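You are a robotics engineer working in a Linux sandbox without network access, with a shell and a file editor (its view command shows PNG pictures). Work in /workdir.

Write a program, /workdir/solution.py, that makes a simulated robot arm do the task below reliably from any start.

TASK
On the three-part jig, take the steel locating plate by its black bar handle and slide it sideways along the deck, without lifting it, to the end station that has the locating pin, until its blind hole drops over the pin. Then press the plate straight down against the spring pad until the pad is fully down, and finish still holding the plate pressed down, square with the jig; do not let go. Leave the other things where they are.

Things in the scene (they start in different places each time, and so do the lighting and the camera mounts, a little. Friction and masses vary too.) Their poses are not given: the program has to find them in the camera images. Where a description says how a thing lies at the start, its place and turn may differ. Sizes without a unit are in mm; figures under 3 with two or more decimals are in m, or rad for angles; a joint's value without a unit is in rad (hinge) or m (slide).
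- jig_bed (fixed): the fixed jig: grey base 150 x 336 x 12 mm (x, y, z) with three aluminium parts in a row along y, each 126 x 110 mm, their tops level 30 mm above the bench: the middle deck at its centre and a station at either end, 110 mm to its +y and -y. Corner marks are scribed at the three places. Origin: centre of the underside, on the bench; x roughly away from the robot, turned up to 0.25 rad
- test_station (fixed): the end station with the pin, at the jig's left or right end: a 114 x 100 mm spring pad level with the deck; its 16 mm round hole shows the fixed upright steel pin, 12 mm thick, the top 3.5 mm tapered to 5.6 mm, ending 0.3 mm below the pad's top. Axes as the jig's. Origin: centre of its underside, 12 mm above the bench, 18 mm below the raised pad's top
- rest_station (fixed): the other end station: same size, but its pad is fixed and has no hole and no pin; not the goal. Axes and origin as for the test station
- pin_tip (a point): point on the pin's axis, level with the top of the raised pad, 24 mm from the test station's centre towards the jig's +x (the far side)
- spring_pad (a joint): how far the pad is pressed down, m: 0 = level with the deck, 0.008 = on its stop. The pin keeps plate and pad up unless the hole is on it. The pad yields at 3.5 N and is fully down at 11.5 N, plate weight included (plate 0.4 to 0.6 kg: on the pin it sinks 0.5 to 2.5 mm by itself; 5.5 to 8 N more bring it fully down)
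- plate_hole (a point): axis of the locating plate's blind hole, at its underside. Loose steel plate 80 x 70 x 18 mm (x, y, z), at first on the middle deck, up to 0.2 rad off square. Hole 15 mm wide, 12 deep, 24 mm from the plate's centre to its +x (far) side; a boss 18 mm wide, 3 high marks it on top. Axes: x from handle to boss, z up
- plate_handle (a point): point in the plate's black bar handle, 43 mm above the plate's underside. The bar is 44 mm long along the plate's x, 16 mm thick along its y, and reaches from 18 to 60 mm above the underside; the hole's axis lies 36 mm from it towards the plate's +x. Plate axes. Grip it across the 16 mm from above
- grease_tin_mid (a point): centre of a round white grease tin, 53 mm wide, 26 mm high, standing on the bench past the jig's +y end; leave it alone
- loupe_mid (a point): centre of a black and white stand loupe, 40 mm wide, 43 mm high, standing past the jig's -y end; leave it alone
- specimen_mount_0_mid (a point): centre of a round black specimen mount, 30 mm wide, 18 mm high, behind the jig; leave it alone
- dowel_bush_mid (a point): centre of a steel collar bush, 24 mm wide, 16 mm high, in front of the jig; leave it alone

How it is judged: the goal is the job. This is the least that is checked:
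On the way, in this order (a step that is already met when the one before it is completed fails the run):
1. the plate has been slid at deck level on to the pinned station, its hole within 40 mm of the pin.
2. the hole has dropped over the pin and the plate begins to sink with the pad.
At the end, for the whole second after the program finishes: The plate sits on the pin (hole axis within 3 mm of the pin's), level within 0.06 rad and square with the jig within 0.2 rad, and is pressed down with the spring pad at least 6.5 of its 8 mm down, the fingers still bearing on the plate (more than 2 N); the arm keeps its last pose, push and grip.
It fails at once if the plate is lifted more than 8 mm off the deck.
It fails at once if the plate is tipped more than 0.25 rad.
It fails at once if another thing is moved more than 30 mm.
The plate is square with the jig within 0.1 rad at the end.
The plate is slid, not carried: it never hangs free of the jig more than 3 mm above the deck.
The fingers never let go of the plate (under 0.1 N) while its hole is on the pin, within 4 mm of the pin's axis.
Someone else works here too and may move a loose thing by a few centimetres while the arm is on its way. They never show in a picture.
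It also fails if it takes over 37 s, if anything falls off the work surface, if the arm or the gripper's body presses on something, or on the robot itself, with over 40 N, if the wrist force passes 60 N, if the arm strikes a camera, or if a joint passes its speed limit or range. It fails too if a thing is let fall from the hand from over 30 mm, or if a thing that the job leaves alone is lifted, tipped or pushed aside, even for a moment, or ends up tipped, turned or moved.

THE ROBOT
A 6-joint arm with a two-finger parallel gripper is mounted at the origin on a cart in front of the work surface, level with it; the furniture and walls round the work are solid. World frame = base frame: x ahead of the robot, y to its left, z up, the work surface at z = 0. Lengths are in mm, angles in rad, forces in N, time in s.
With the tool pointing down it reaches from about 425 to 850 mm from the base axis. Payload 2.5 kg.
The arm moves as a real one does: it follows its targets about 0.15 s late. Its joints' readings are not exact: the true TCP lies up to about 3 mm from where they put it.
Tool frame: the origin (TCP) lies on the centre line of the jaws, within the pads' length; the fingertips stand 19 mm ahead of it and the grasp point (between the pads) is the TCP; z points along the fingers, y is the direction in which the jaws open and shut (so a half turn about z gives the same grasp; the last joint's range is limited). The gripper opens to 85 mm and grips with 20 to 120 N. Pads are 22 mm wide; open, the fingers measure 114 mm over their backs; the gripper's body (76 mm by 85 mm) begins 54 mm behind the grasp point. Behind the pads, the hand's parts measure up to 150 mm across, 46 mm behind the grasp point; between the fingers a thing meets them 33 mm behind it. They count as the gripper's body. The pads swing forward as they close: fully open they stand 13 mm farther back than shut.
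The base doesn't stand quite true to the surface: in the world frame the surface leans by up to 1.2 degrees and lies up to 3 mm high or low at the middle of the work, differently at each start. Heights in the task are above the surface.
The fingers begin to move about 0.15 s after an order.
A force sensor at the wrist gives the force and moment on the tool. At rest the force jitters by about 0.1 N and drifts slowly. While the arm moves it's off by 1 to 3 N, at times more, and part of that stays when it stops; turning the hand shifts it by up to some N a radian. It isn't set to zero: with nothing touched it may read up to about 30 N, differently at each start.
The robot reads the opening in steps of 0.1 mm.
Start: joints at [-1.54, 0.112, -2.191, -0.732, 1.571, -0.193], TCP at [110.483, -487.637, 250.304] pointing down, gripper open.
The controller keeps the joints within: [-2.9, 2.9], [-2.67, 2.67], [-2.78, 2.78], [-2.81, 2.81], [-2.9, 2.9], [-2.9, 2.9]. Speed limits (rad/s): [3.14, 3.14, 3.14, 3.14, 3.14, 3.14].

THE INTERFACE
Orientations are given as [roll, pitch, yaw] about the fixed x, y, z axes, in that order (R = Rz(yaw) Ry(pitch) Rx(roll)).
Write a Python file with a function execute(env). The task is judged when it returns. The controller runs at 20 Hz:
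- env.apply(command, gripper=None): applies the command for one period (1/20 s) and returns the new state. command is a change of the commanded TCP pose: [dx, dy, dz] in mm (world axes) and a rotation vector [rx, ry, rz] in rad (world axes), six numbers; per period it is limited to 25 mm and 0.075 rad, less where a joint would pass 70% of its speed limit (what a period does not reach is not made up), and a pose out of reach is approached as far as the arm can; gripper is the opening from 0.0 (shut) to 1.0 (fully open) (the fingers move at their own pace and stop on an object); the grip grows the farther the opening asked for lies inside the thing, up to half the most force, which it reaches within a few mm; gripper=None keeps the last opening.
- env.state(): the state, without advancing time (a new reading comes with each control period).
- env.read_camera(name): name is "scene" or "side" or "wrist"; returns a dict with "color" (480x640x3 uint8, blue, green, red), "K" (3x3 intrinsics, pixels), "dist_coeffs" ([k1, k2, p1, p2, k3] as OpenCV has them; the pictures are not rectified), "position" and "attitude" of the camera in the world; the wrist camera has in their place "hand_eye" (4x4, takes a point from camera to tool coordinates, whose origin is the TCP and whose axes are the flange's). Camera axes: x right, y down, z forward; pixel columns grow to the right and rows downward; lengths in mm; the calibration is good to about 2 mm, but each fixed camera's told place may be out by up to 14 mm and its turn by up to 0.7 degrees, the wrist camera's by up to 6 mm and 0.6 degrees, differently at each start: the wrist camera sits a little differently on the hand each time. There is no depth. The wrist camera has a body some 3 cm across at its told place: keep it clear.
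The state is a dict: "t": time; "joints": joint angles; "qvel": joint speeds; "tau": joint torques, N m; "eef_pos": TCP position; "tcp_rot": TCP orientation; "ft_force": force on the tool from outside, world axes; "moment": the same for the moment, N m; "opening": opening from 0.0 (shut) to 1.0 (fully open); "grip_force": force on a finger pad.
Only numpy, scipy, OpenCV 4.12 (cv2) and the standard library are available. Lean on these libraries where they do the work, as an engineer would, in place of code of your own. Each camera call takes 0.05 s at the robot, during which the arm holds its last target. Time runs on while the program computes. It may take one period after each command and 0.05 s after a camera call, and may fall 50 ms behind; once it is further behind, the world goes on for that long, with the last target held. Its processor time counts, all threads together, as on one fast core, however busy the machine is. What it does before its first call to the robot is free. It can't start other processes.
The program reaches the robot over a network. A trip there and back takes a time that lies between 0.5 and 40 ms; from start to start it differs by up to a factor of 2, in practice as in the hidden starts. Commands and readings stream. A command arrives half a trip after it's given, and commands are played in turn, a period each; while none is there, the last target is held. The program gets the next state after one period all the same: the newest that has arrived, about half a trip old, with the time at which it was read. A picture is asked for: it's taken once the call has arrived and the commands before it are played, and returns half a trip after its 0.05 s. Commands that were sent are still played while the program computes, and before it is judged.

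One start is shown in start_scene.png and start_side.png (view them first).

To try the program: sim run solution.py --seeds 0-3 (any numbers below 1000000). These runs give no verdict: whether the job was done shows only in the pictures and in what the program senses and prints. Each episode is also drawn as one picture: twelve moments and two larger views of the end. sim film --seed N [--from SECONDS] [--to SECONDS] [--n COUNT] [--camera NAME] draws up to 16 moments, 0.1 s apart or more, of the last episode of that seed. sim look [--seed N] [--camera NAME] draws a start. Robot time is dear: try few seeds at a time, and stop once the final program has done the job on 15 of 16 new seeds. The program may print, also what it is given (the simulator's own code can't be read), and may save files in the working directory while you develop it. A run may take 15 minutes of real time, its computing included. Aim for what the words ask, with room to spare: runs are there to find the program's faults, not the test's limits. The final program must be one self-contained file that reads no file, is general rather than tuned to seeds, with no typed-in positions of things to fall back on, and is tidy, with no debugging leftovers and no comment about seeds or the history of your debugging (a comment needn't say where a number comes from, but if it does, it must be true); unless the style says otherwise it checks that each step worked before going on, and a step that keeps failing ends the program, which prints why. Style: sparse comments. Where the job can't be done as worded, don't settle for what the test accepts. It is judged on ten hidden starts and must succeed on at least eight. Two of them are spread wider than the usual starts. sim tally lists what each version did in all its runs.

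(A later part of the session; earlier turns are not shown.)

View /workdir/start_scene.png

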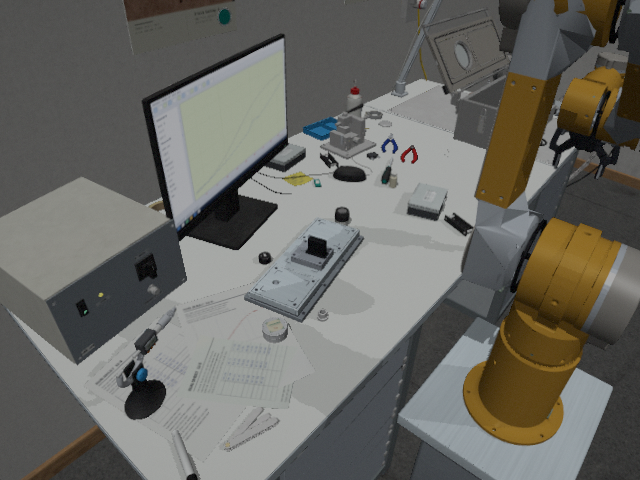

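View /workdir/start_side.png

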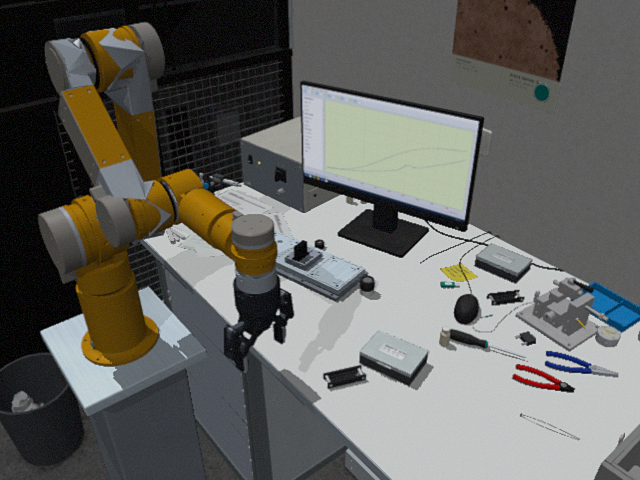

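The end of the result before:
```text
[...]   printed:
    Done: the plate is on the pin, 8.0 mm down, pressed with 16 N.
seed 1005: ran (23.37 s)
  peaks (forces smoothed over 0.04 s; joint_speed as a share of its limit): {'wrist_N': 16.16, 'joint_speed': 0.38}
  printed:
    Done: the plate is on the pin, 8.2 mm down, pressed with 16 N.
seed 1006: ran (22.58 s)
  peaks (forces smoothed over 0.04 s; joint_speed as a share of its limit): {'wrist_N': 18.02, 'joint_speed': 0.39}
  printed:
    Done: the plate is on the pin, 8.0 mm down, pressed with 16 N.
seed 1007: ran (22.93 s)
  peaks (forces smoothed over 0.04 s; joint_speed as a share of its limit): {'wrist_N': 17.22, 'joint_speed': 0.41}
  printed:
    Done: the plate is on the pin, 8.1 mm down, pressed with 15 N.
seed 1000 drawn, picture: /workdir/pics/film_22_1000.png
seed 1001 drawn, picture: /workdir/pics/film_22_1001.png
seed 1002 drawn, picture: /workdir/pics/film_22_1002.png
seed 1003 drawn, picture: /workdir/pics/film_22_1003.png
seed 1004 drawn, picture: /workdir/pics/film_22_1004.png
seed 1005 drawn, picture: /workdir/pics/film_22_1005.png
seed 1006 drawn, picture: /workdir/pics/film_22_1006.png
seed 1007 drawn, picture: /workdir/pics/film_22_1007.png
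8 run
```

```bash
cd /workdir; sim run solution.py --seeds 1008-1015 | grep -v -e drawn -e printed; python3 - <<'E'
import cv2,glob,numpy as np
fs=[glob.glob(f"pics/film_*_{s}.png")[0] for s in range(1000,1016)]
ims=[cv2.imread(f) for f in fs]
for name,sl in (("w",np.s_[675:,:600]),("s",np.s_[745:1025,760:1133])):
    t=[cv2.resize(i[sl],(460,345),interpolation=cv2.INTER_AREA) for i in ims]
    cv2.imwrite(f"dev/end_{name}.png",np.vstack([np.hstack(t[i:i+4]) for i in range(0,16,4)]))
E
sim tally
```

View /workdir/dev/end_w.png

View /workdir/dev/end_s.png

```text
seed 1008: ran (27.37 s, 0.06 s of it while the program computed)
  peaks (forces smoothed over 0.04 s; joint_speed as a share of its limit): {'wrist_N': 15.97, 'joint_speed': 0.39}
    Stopped: the plate did not seat with the pad down (0.7 mm at 15 N)
seed 1009: ran (22.6 s)
  peaks (forces smoothed over 0.04 s; joint_speed as a share of its limit): {'wrist_N': 17.73, 'joint_speed': 0.4}
    Done: the plate is on the pin, 8.1 mm down, pressed with 16 N.
seed 1010: ran (22.57 s)
  peaks (forces smoothed over 0.04 s; joint_speed as a share of its limit): {'wrist_N': 16.71, 'joint_speed': 0.39}
    Done: the plate is on the pin, 8.0 mm down, pressed with 16 N.
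seed 1011: ran (22.97 s, 0.05 s of it while the program computed)
  peaks (forces smoothed over 0.04 s; joint_speed as a share of its limit): {'wrist_N': 18.42, 'joint_speed': 0.42}
    Done: the plate is on the pin, 8.1 mm down, pressed with 16 N.
seed 1012: ran (22.73 s)
  peaks (forces smoothed over 0.04 s; joint_speed as a share of its limit): {'wrist_N': 18.28, 'joint_speed': 0.39}
    Done: the plate is on the pin, 8.1 mm down, pressed with 16 N.
seed 1013: ran (22.87 s)
  peaks (forces smoothed over 0.04 s; joint_speed as a share of its limit): {'wrist_N': 16.92, 'joint_speed': 0.39}
    Done: the plate is on the pin, 8.0 mm down, pressed with 16 N.
seed 1014: ran (23.32 s)
  peaks (forces smoothed over 0.04 s; joint_speed as a share of its limit): {'wrist_N': 16.06, 'joint_speed': 0.39}
    Done: the plate is on the pin, 8.2 mm down, pressed with 16 N.
seed 1015: ran (22.23 s)
  peaks (forces smoothed over 0.04 s; joint_speed as a share of its limit): {'wrist_N': 18.53, 'joint_speed': 0.39}
    Done: the plate is on the pin, 8.1 mm down, pressed with 16 N.
8 run
version 1, dev/p0.py: 1 runs, on seeds 0; peak wrist force 0 N, highest fall 0 mm, largest shift of a thing to be left alone 0 mm
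version 2, dev/p1.py: 3 runs, on seeds 0-2; peak wrist force 1 N, highest fall 0 mm, largest shift of a thing to be left alone 0 mm
version 3, dev/rec.py: 1 runs, on seeds 0; peak wrist force 13 N, highest fall 0 mm, largest shift of a thing to be left alone 0 mm
version 4, dev/rec.py: 2 runs, on seeds 1-2; peak wrist force 18 N, highest fall 0 mm, largest shift of a thing to be left alone 0 mm
version 5, dev/rec.py: 5 runs, on seeds 4-5,8,10-11; peak wrist force 18 N, highest fall 0 mm, largest shift of a thing to be left alone 0 mm
version 6, dev/rec.py: 1 runs, on seeds 3; peak wrist force 17 N, highest fall 0 mm, largest shift of a thing to be left alone 0 mm
version 7, dev/rec.py: 1 runs, on seeds 6; peak wrist force 16 N, highest fall 0 mm, largest shift of a thing to be left alone 0 mm
version 8, solution.py as it stands: 16 runs, on seeds 1000-1015; peak wrist force 18 N, highest fall 0 mm, largest shift of a thing to be left alone 0 mm
```

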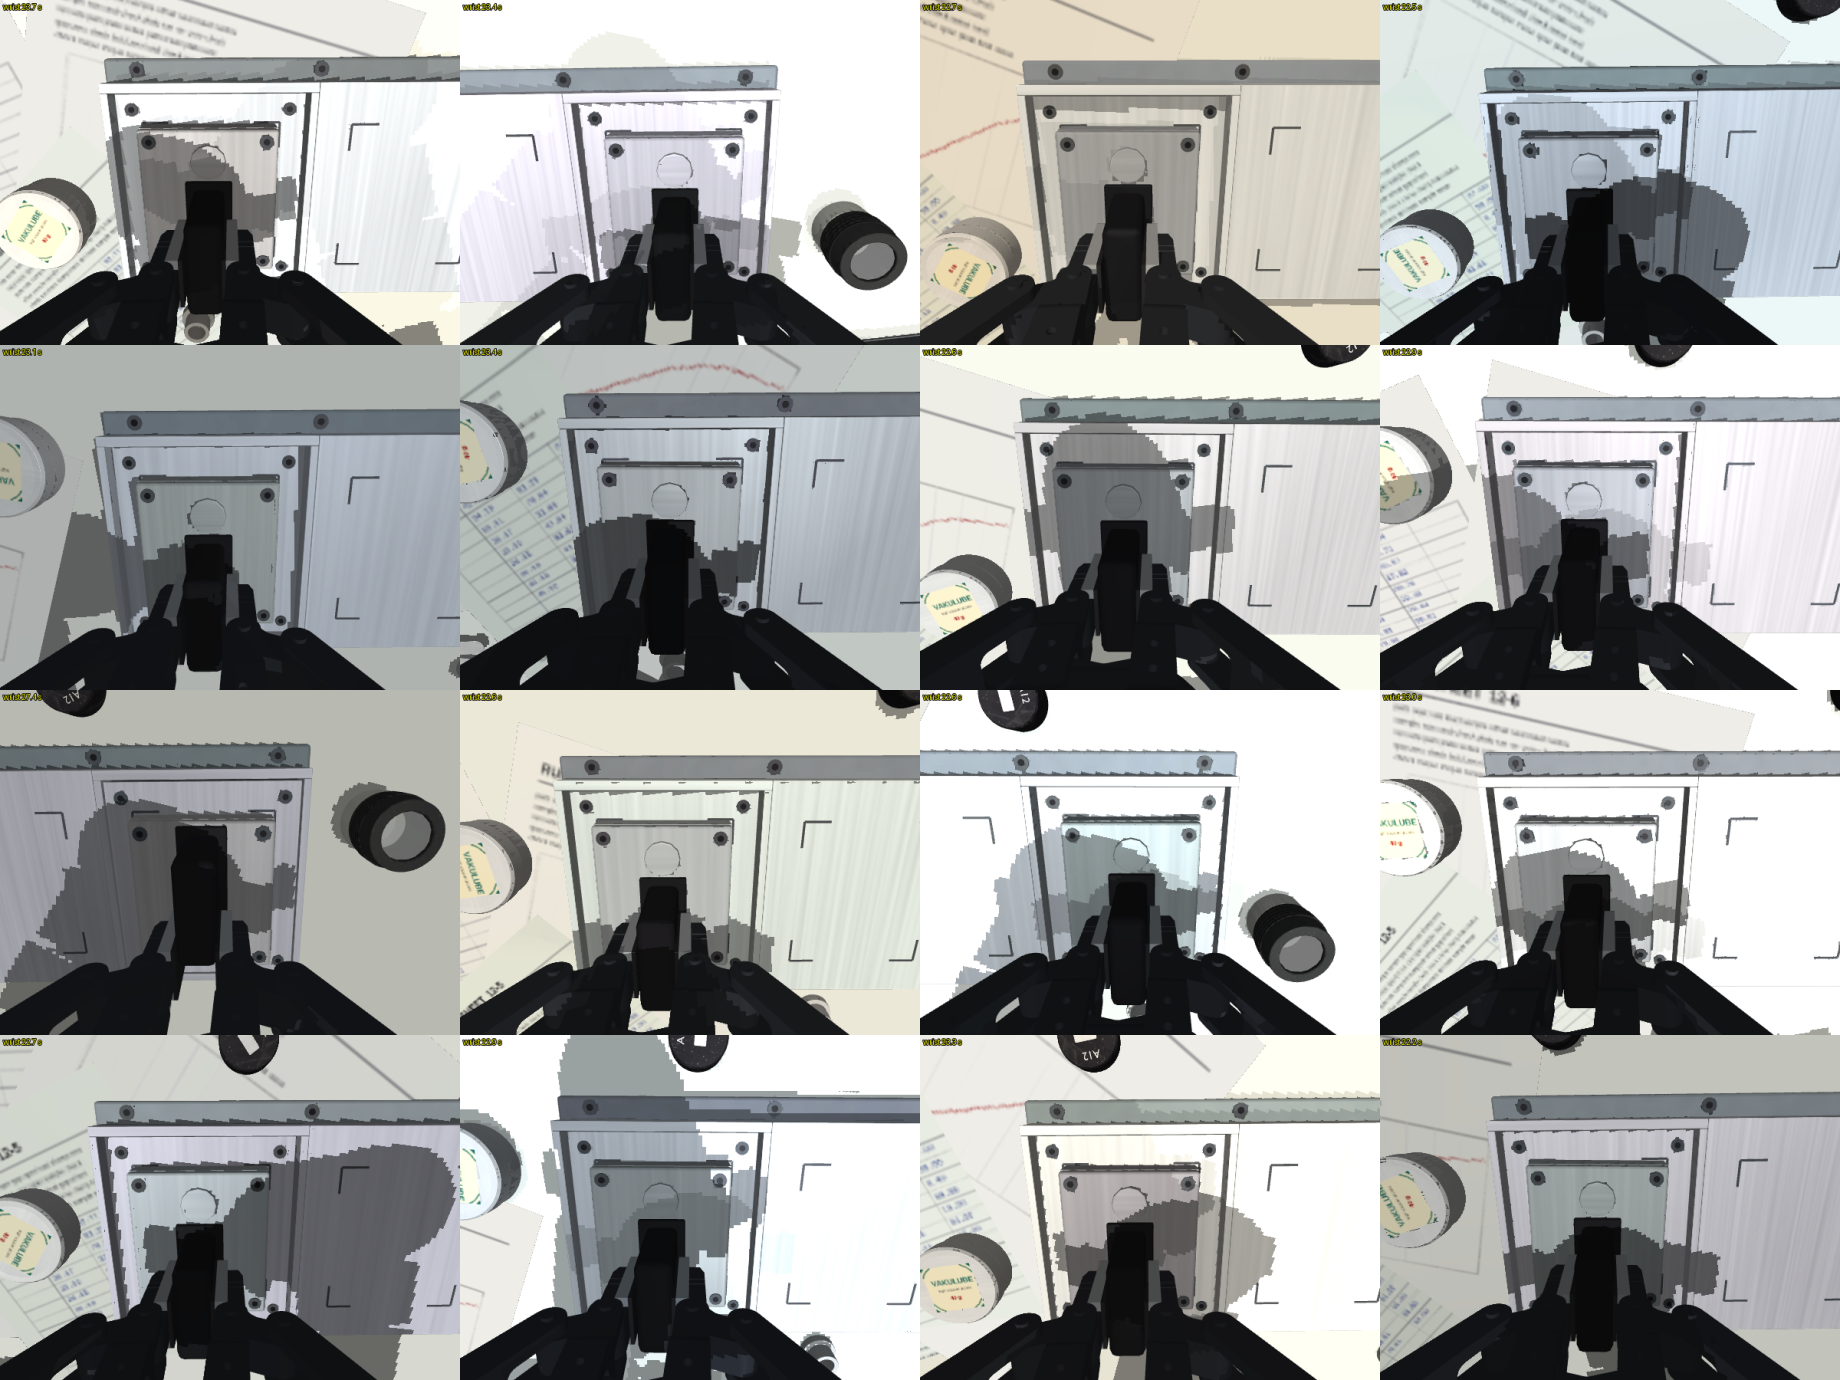

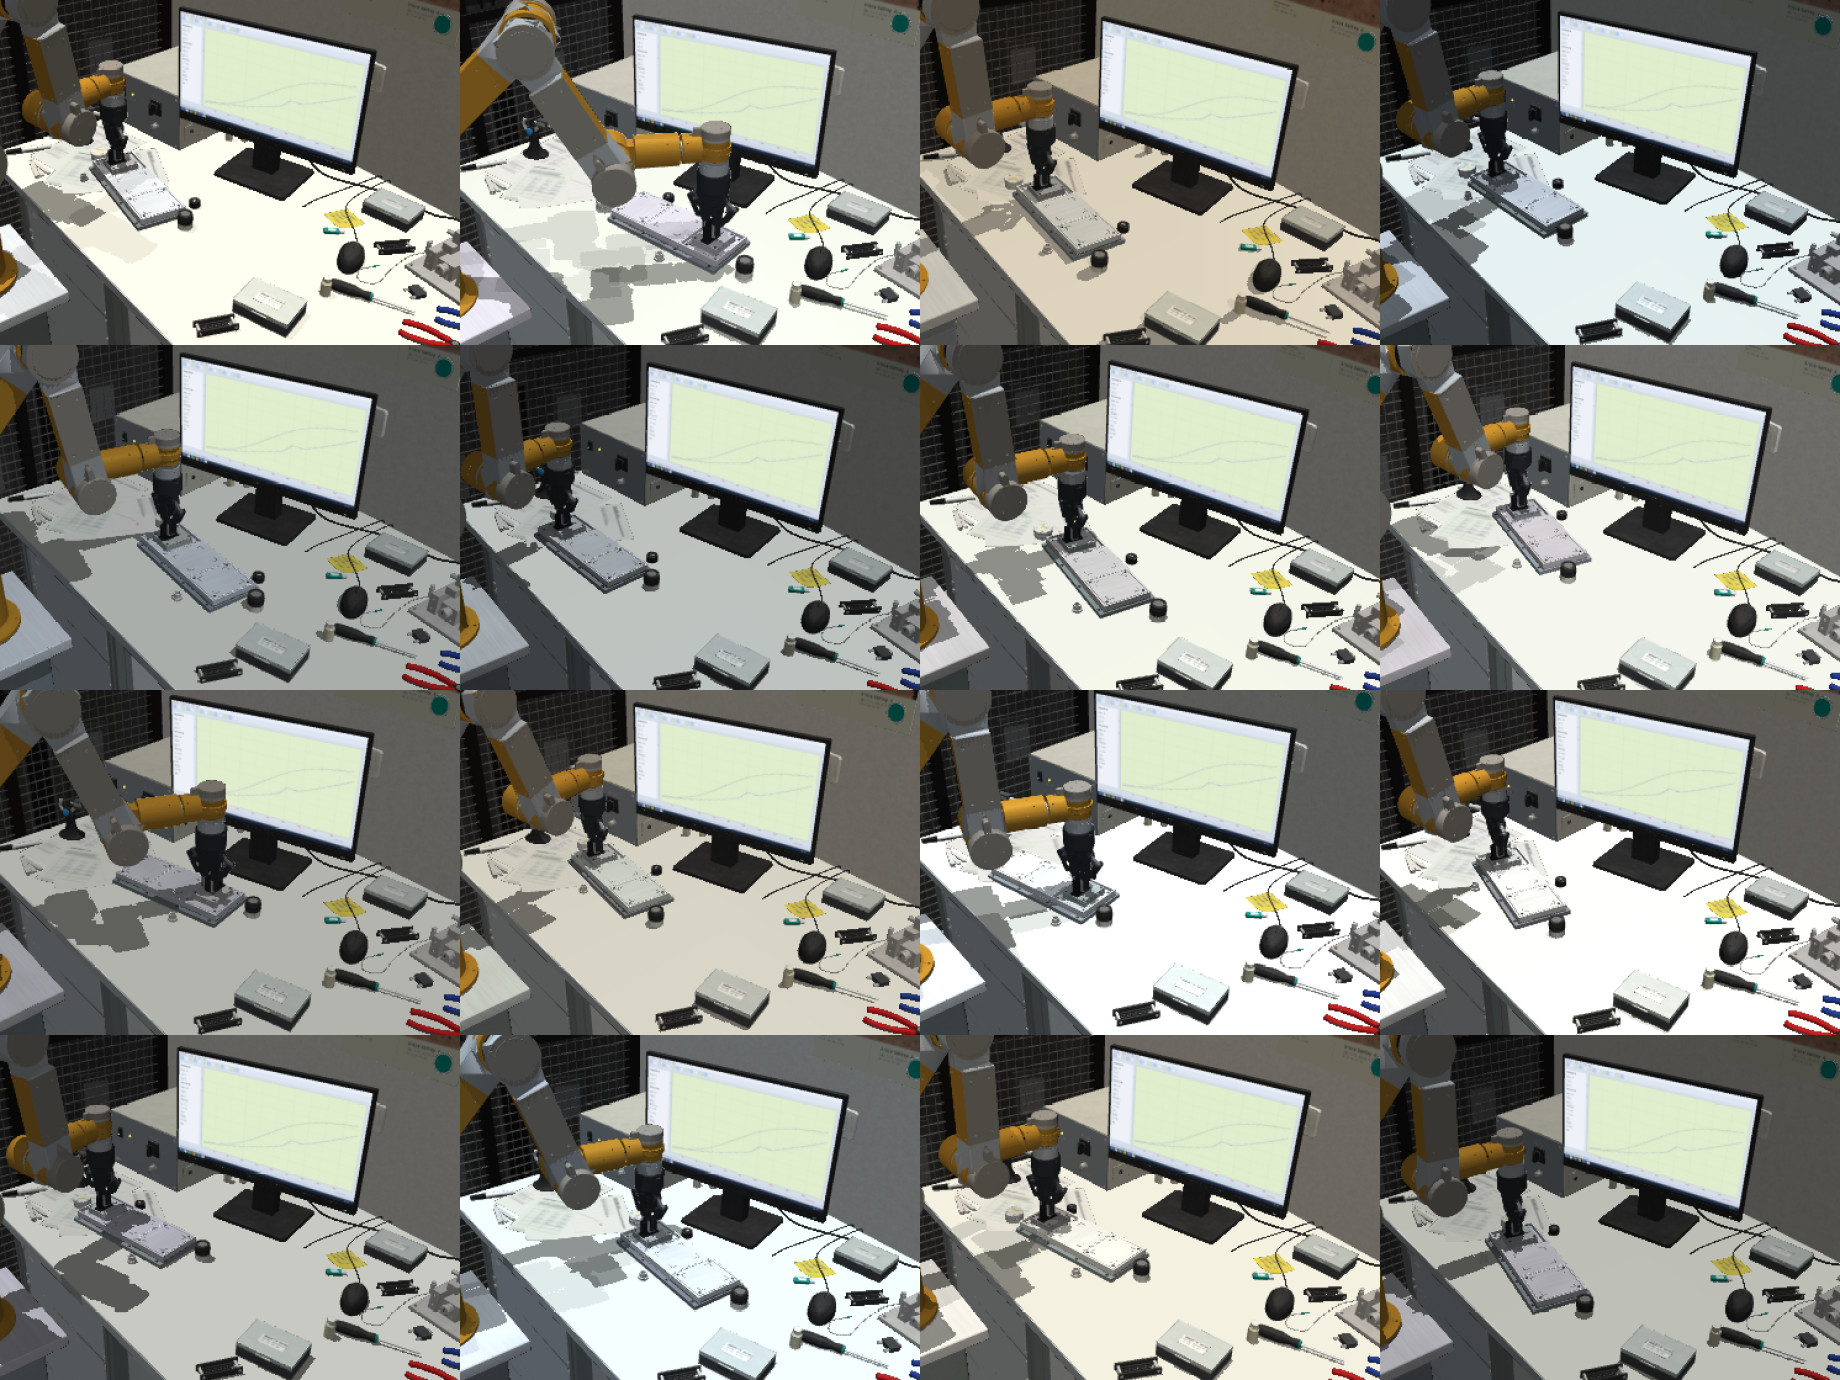

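```bash
cd /workdir; sim film --seed 1008 --from 0 --to 14 --n 12 --camera wrist; sim look --seed 1008 --camera scene
```

```text
picture: /workdir/pics/part_0_1008.png
picture: /workdir/pics/look_13.png
```

View /workdir/pics/part_0_1008.png

View /workdir/pics/look_13.png

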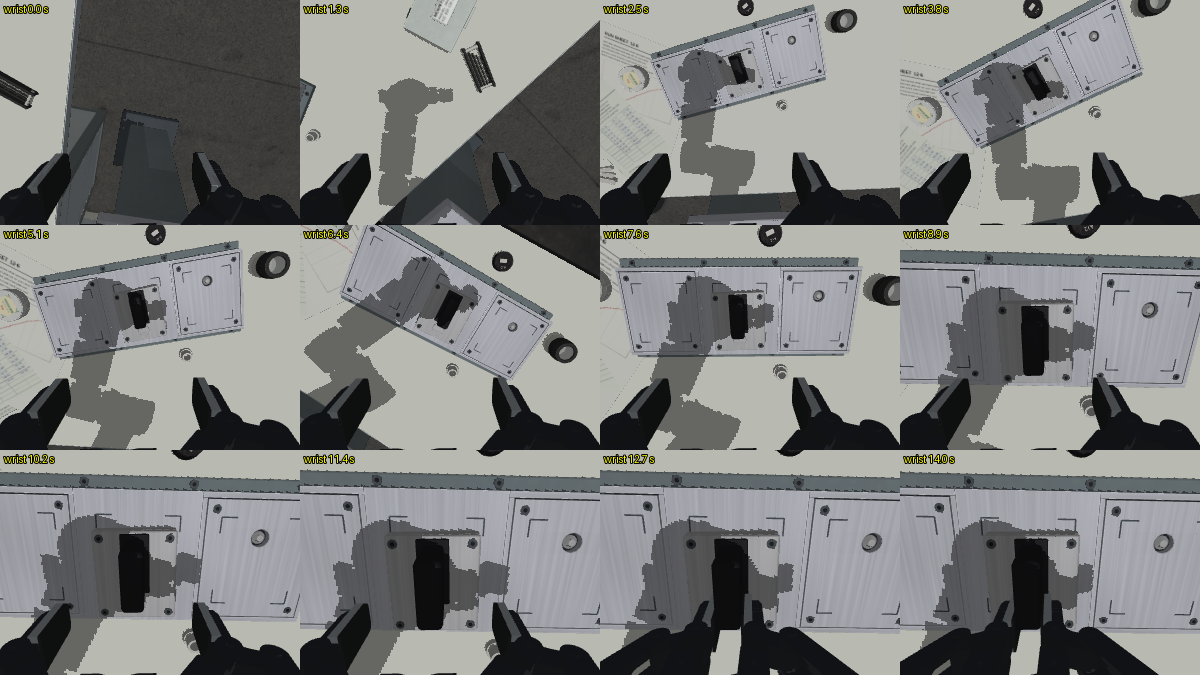

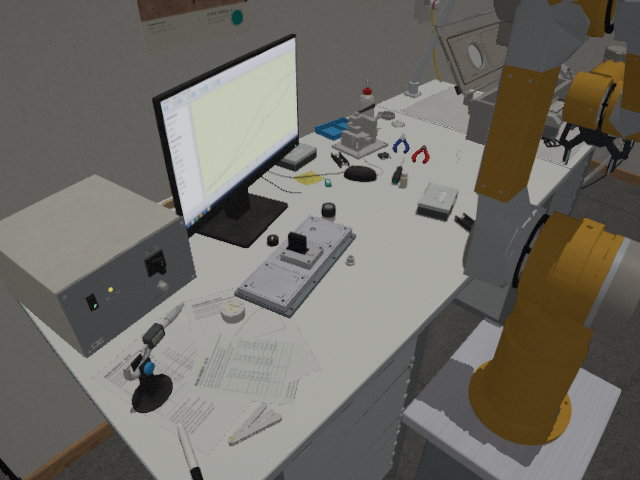

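```bash
cd /workdir; time (for s in $(seq 2000 2063); do p=$(sim look --seed $s --camera scene | sed 's/picture: //'); cp $p dev/data/look_$s.png; done); python3 - <<'E'
import cv2,numpy as np
for k in (0,1):
    t=[]
    for s in range(2000+32*k,2032+32*k):
        im=cv2.resize(cv2.imread(f"dev/data/look_{s}.png")[185:335,210:410],None,fx=2.2,fy=2.2,interpolation=cv2.INTER_CUBIC)[20:270]
        cv2.putText(im,str(s),(3,18),0,.6,(0,255,255),2);t.append(im)
    cv2.imwrite(f"dev/m{k}.png",np.vstack([np.hstack(t[i:i+4]) for i in range(0,32,4)]))
E
```

View /workdir/dev/m0.png

View /workdir/dev/m1.png

```text

real	3m21.324s
user	0m2.390s
sys	0m0.587s
```

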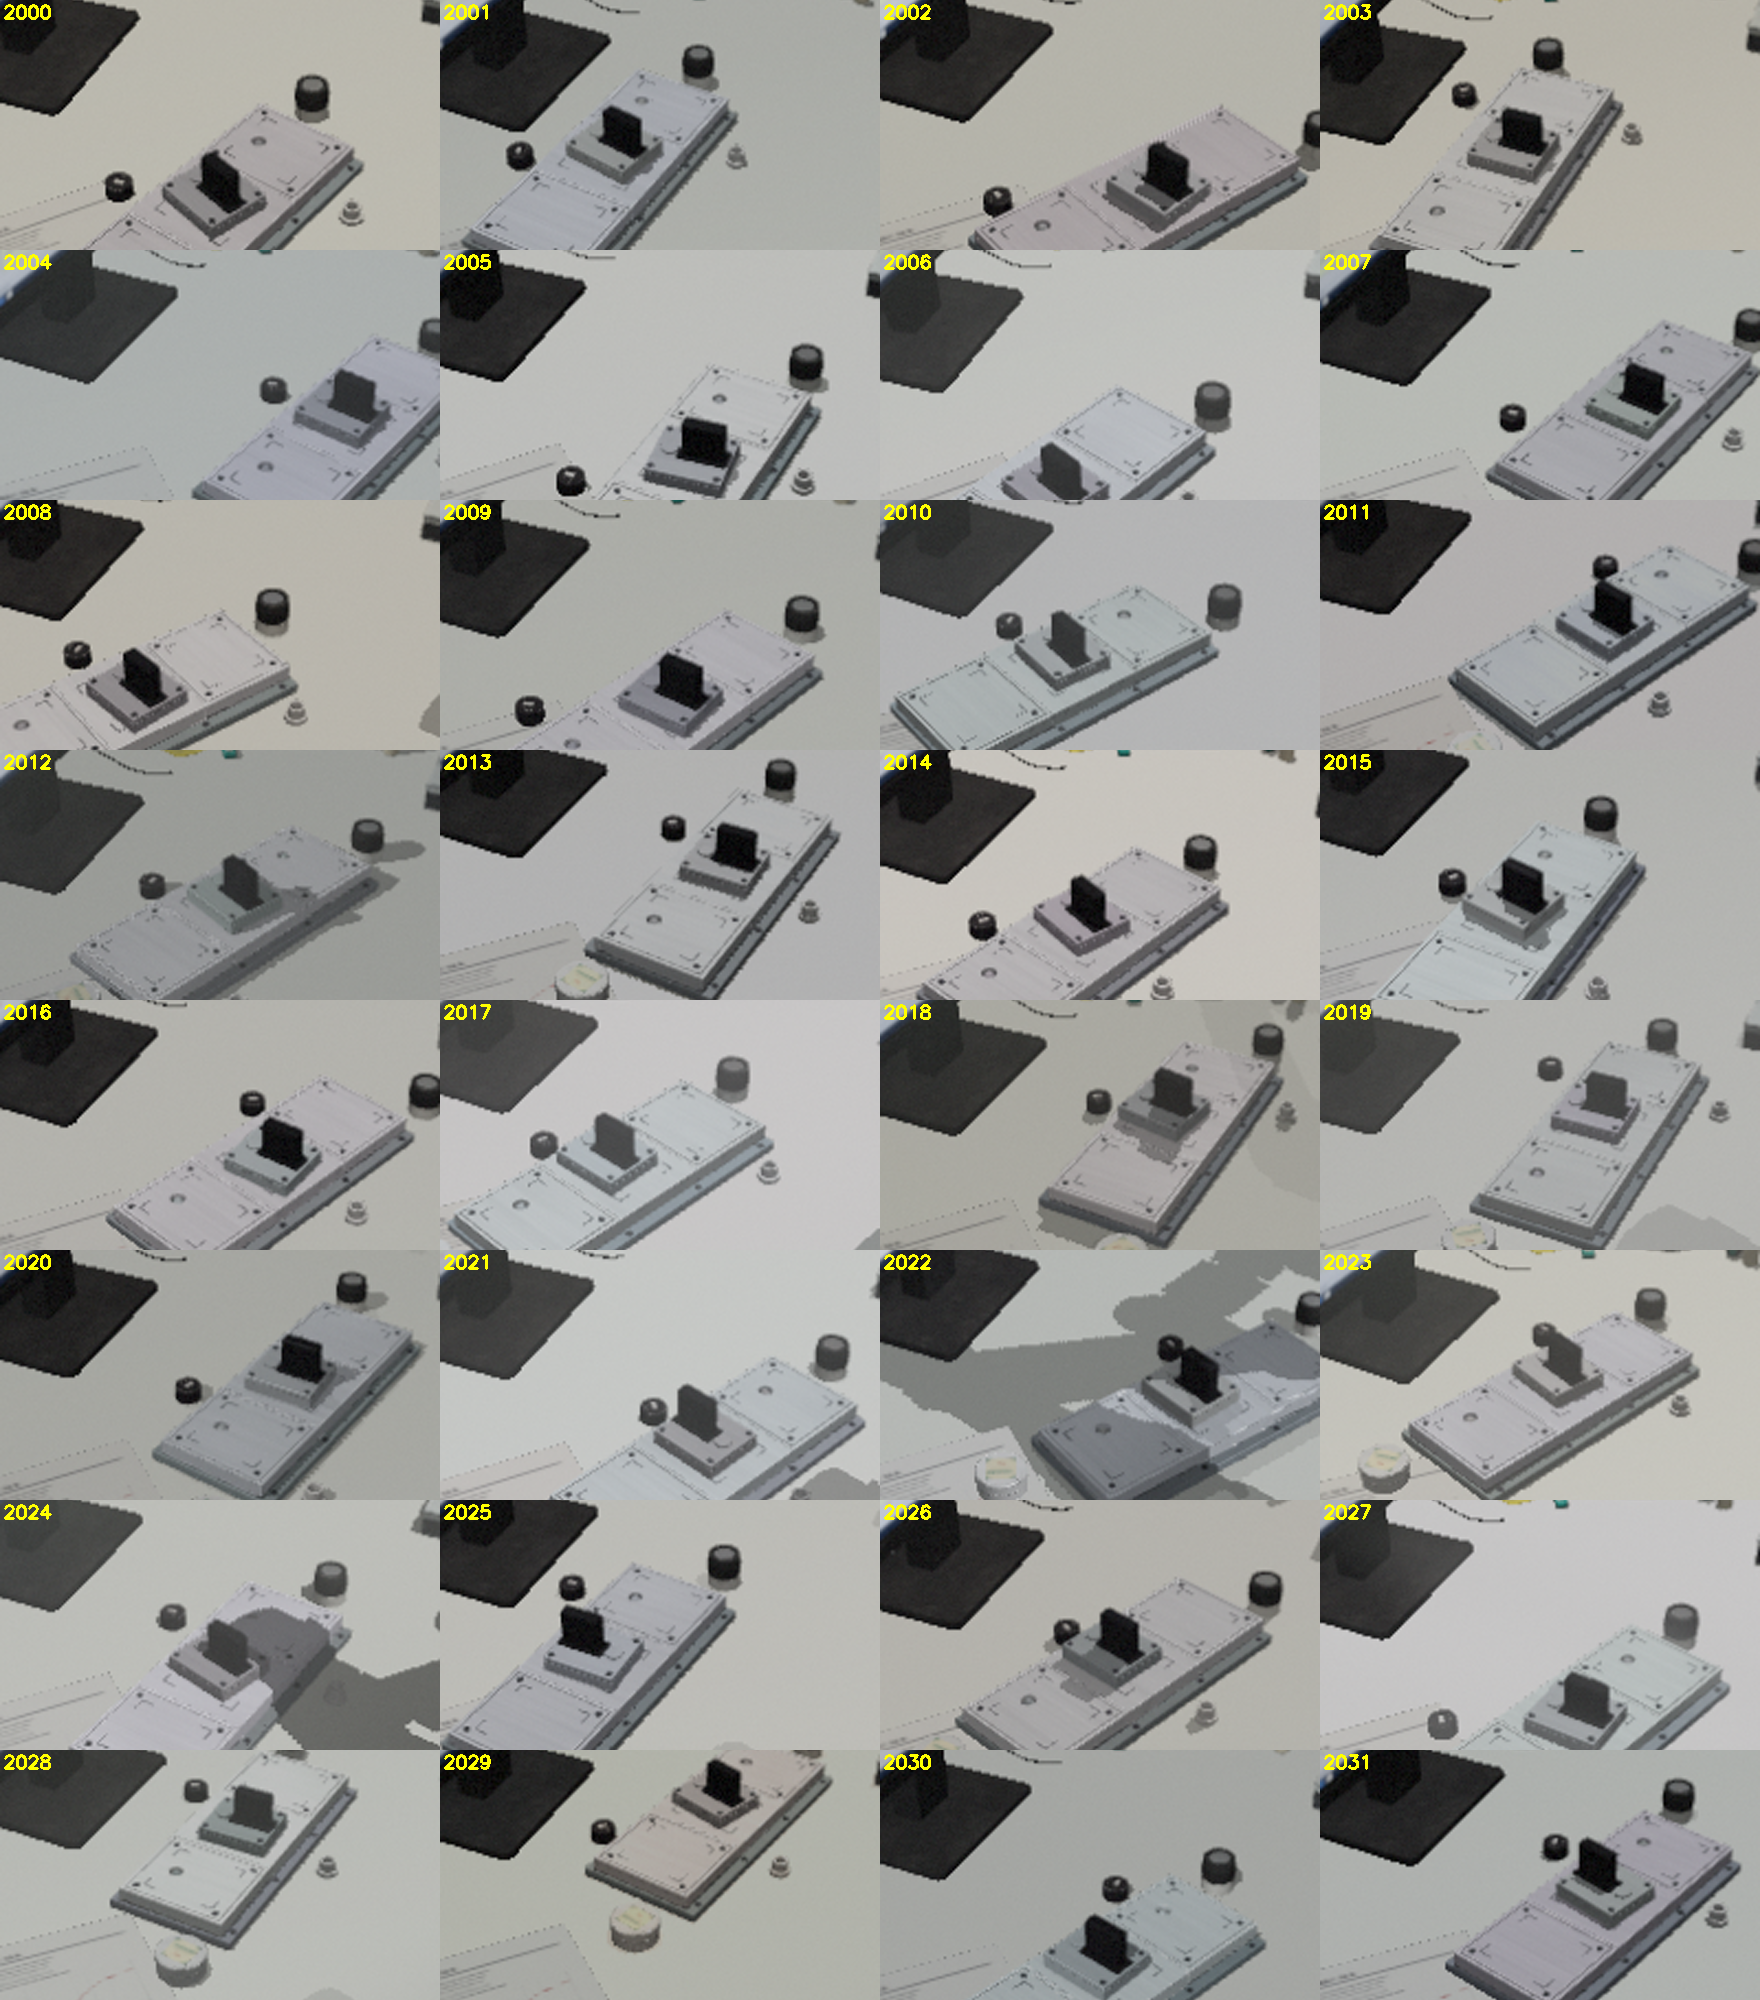

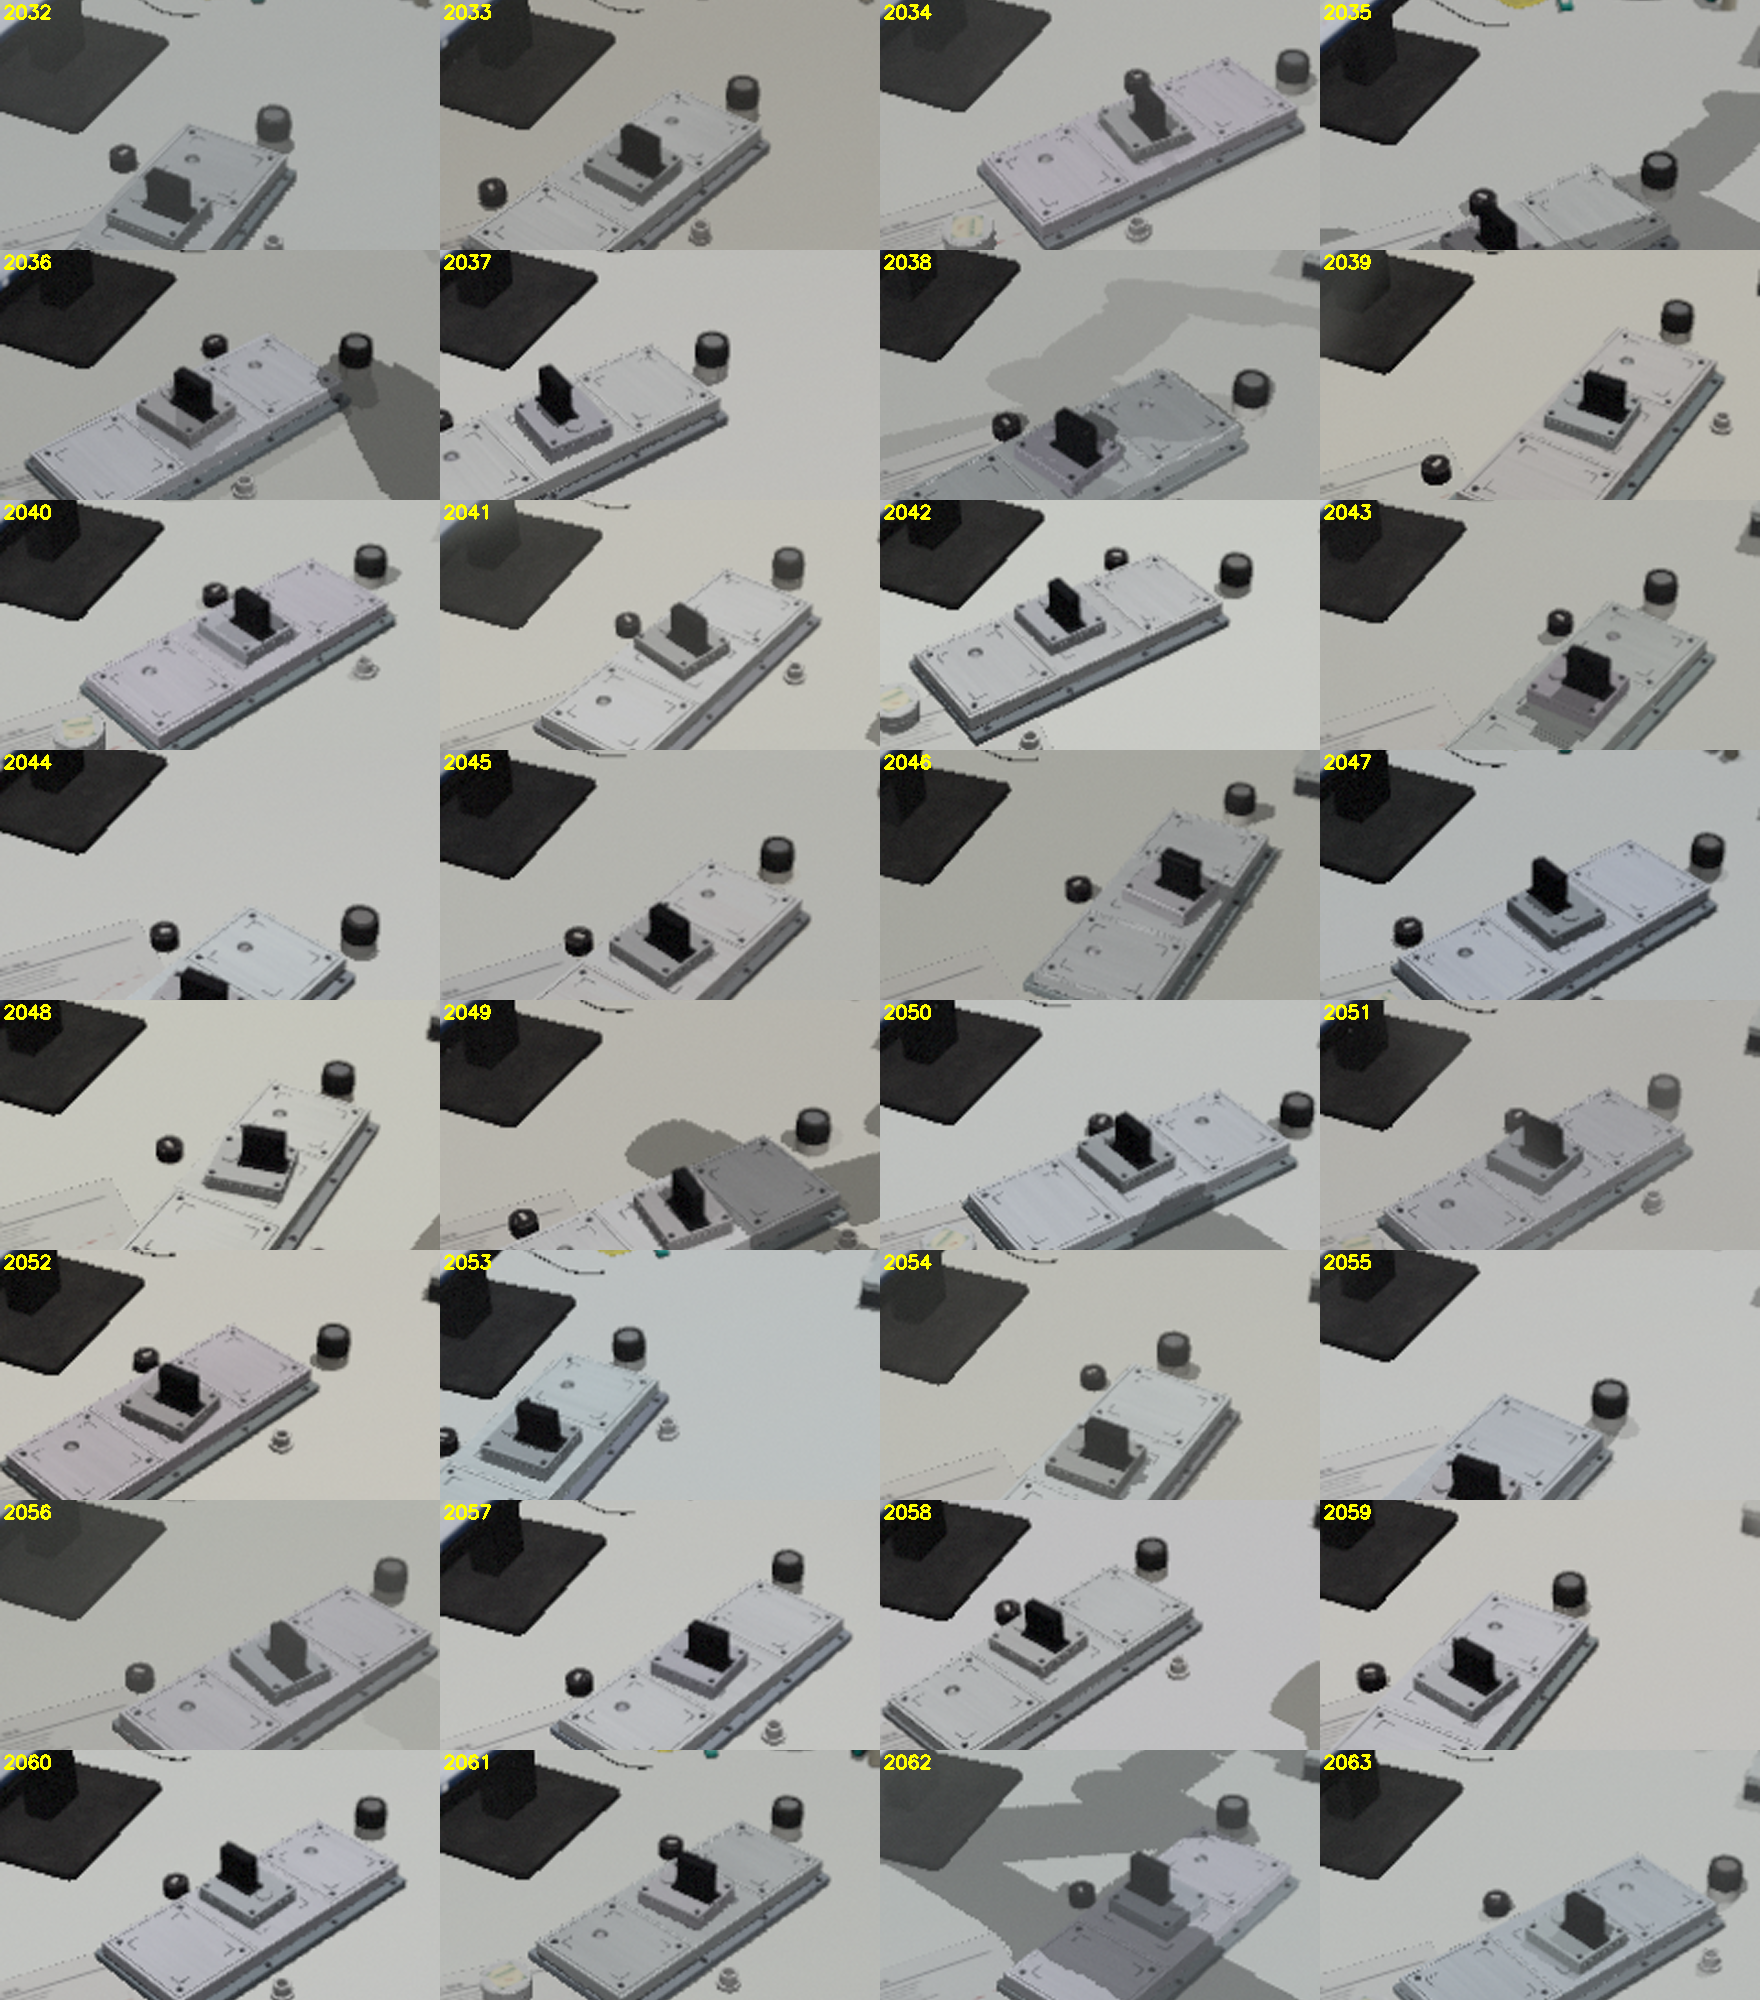

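```bash
cd /workdir; cat > dev/off5.py <<'E'
import sys,pickle,glob,numpy as np,cv2
np.set_printoptions(precision=1,suppress=True,linewidth=200)
for f in sorted(glob.glob("dev/data/r_*.pkl")):
    log=pickle.load(open(f,"rb"))
    idx=[3]+[i+1 for i,(k,a,r) in enumerate(log[:-1]) if k=="cam"][:6]
    print(f[-10:-4],*["| %.2f %.2f %s"%(log[i][2]["tcp_rot"][2],log[i][2]["tcp_rot"][2]-log[i][2]["joints"][0]+log[i][2]["joints"][5],log[i][2]["ft_force"]) for i in idx])
E
python3 dev/off5.py
```

```text
140895 | -1.35 0.00 [  3.    5.9 -10.1] | -0.00 0.00 [ -1.    3.8 -10.1] | -0.73 0.00 [ 0.9  5.6 -9.9] | 0.27 -0.00 [ -1.3   2.9 -10.1] | -0.23 0.00 [ -0.4   4.7 -10. ] | -0.14 0.00 [ -0.8   4.2 -10. ] | -0.15 0.00 [-0.8  4.4 -9.8]
142094 | -1.35 0.00 [-0.5 -2.1 -8.8] | -0.00 0.00 [-0.4 -1.4 -8.5] | -0.70 0.00 [-0.1 -1.7 -8.4] | 0.30 -0.00 [-0.9 -1.  -8.6] | -0.20 0.00 [-0.6 -1.3 -8.4] | -0.23 0.00 [-0.3 -1.5 -8.7] | -0.23 0.00 [-0.3 -1.4 -8.6]
142102 | -1.35 0.00 [ 0.8 -5.7 -2.7] | -0.00 0.00 [ 1.5 -2.7 -2.7] | -0.27 -0.00 [ 1.9 -3.2 -2.6] | 0.73 0.00 [ 0.2 -1.2 -2.6] | 0.23 0.00 [ 1.3 -2.3 -2.5] | 0.15 0.00 [ 1.4 -2.2 -2.6] | 0.15 0.00 [ 1.7 -2.2 -2.6]
142753 | -1.35 0.00 [ 2.  10.6  5.7] | -0.00 0.00 [2.6 9.2 6.2] | -0.67 -0.00 [2.2 9.5 6.2] | 0.33 -0.00 [3.1 9.2 6.1] | -0.17 0.00 [2.3 9.3 6.4] | -0.04 0.00 [2.4 9.1 6.2] | -0.04 0.00 [2.6 9.2 6.3]
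142760 | -1.35 0.00 [-0.   0.2  5.2] | -0.00 0.00 [3.5 0.4 5. ] | -0.35 0.00 [2.7 0.1 5.3] | 0.65 0.00 [4.5 2.3 5.2] | 0.15 0.00 [3.8 0.9 5.2] | 0.27 0.00 [4.  1.4 5.2] | 0.27 0.00 [4.1 1.3 5.2]
142766 | -1.35 0.00 [-7.1 -0.8 -2. ] | -0.00 0.00 [-5. -1. -2.] | -0.70 -0.00 [-6.  -1.2 -1.9] | 0.30 0.00 [-4.4 -1.1 -2.1] | -0.20 0.00 [-5.2 -1.2 -2.1] | -0.01 0.00 [-5.  -1.2 -1.8] | -0.01 0.00 [-5.  -1.2 -1.8]
142773 | -1.35 0.00 [ 1.3 -7.2 -1.3] | -0.00 0.00 [ 0.5 -8.9 -1.4] | -0.60 0.00 [ 0.8 -7.9 -1.2] | 0.40 -0.00 [ 0.6 -9.4 -1.5] | -0.10 0.00 [ 0.5 -8.6 -1.3] | 0.06 -0.00 [ 0.5 -8.6 -1.3] | 0.06 -0.00 [ 0.7 -8.8 -1.3]
143174 | -1.35 0.00 [-4.8  3.1 -3.6] | -0.00 0.00 [-3.6  3.6 -3.5] | -0.73 -0.00 [-4.1  3.  -3.3] | 0.27 0.00 [-3.6  3.8 -3.6] | -0.23 -0.00 [-3.8  3.3 -3.6] | -0.38 -0.00 [-3.8  2.9 -3.3] | -0.38 -0.00 [-3.8  3.2 -3.3]
144764 | -1.35 0.00 [ 2.8 -0.   0.2] | -0.00 0.00 [ 1.8 -0.2 -0. ] | -0.45 0.00 [2.1 0.1 0.4] | 0.55 0.00 [ 1.6 -0.2  0.1] | 0.05 0.00 [ 1.8 -0.1  0.1] | 0.14 0.00 [ 1.7  0.  -0. ] | 0.05 0.00 [1.9 0.  0.1]
145307 | -1.35 0.00 [-3.1  8.1  0.9] | -0.00 0.00 [-5.9  7.1  0.9] | -0.55 -0.00 [-4.8  8.   1.1] | 0.44 0.00 [-6.3  6.5  0.9] | -0.05 0.00 [-5.7  7.4  1.1] | 0.08 0.00 [-6.   7.2  1. ] | 0.07 0.00 [-6.   7.1  1.1]
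```

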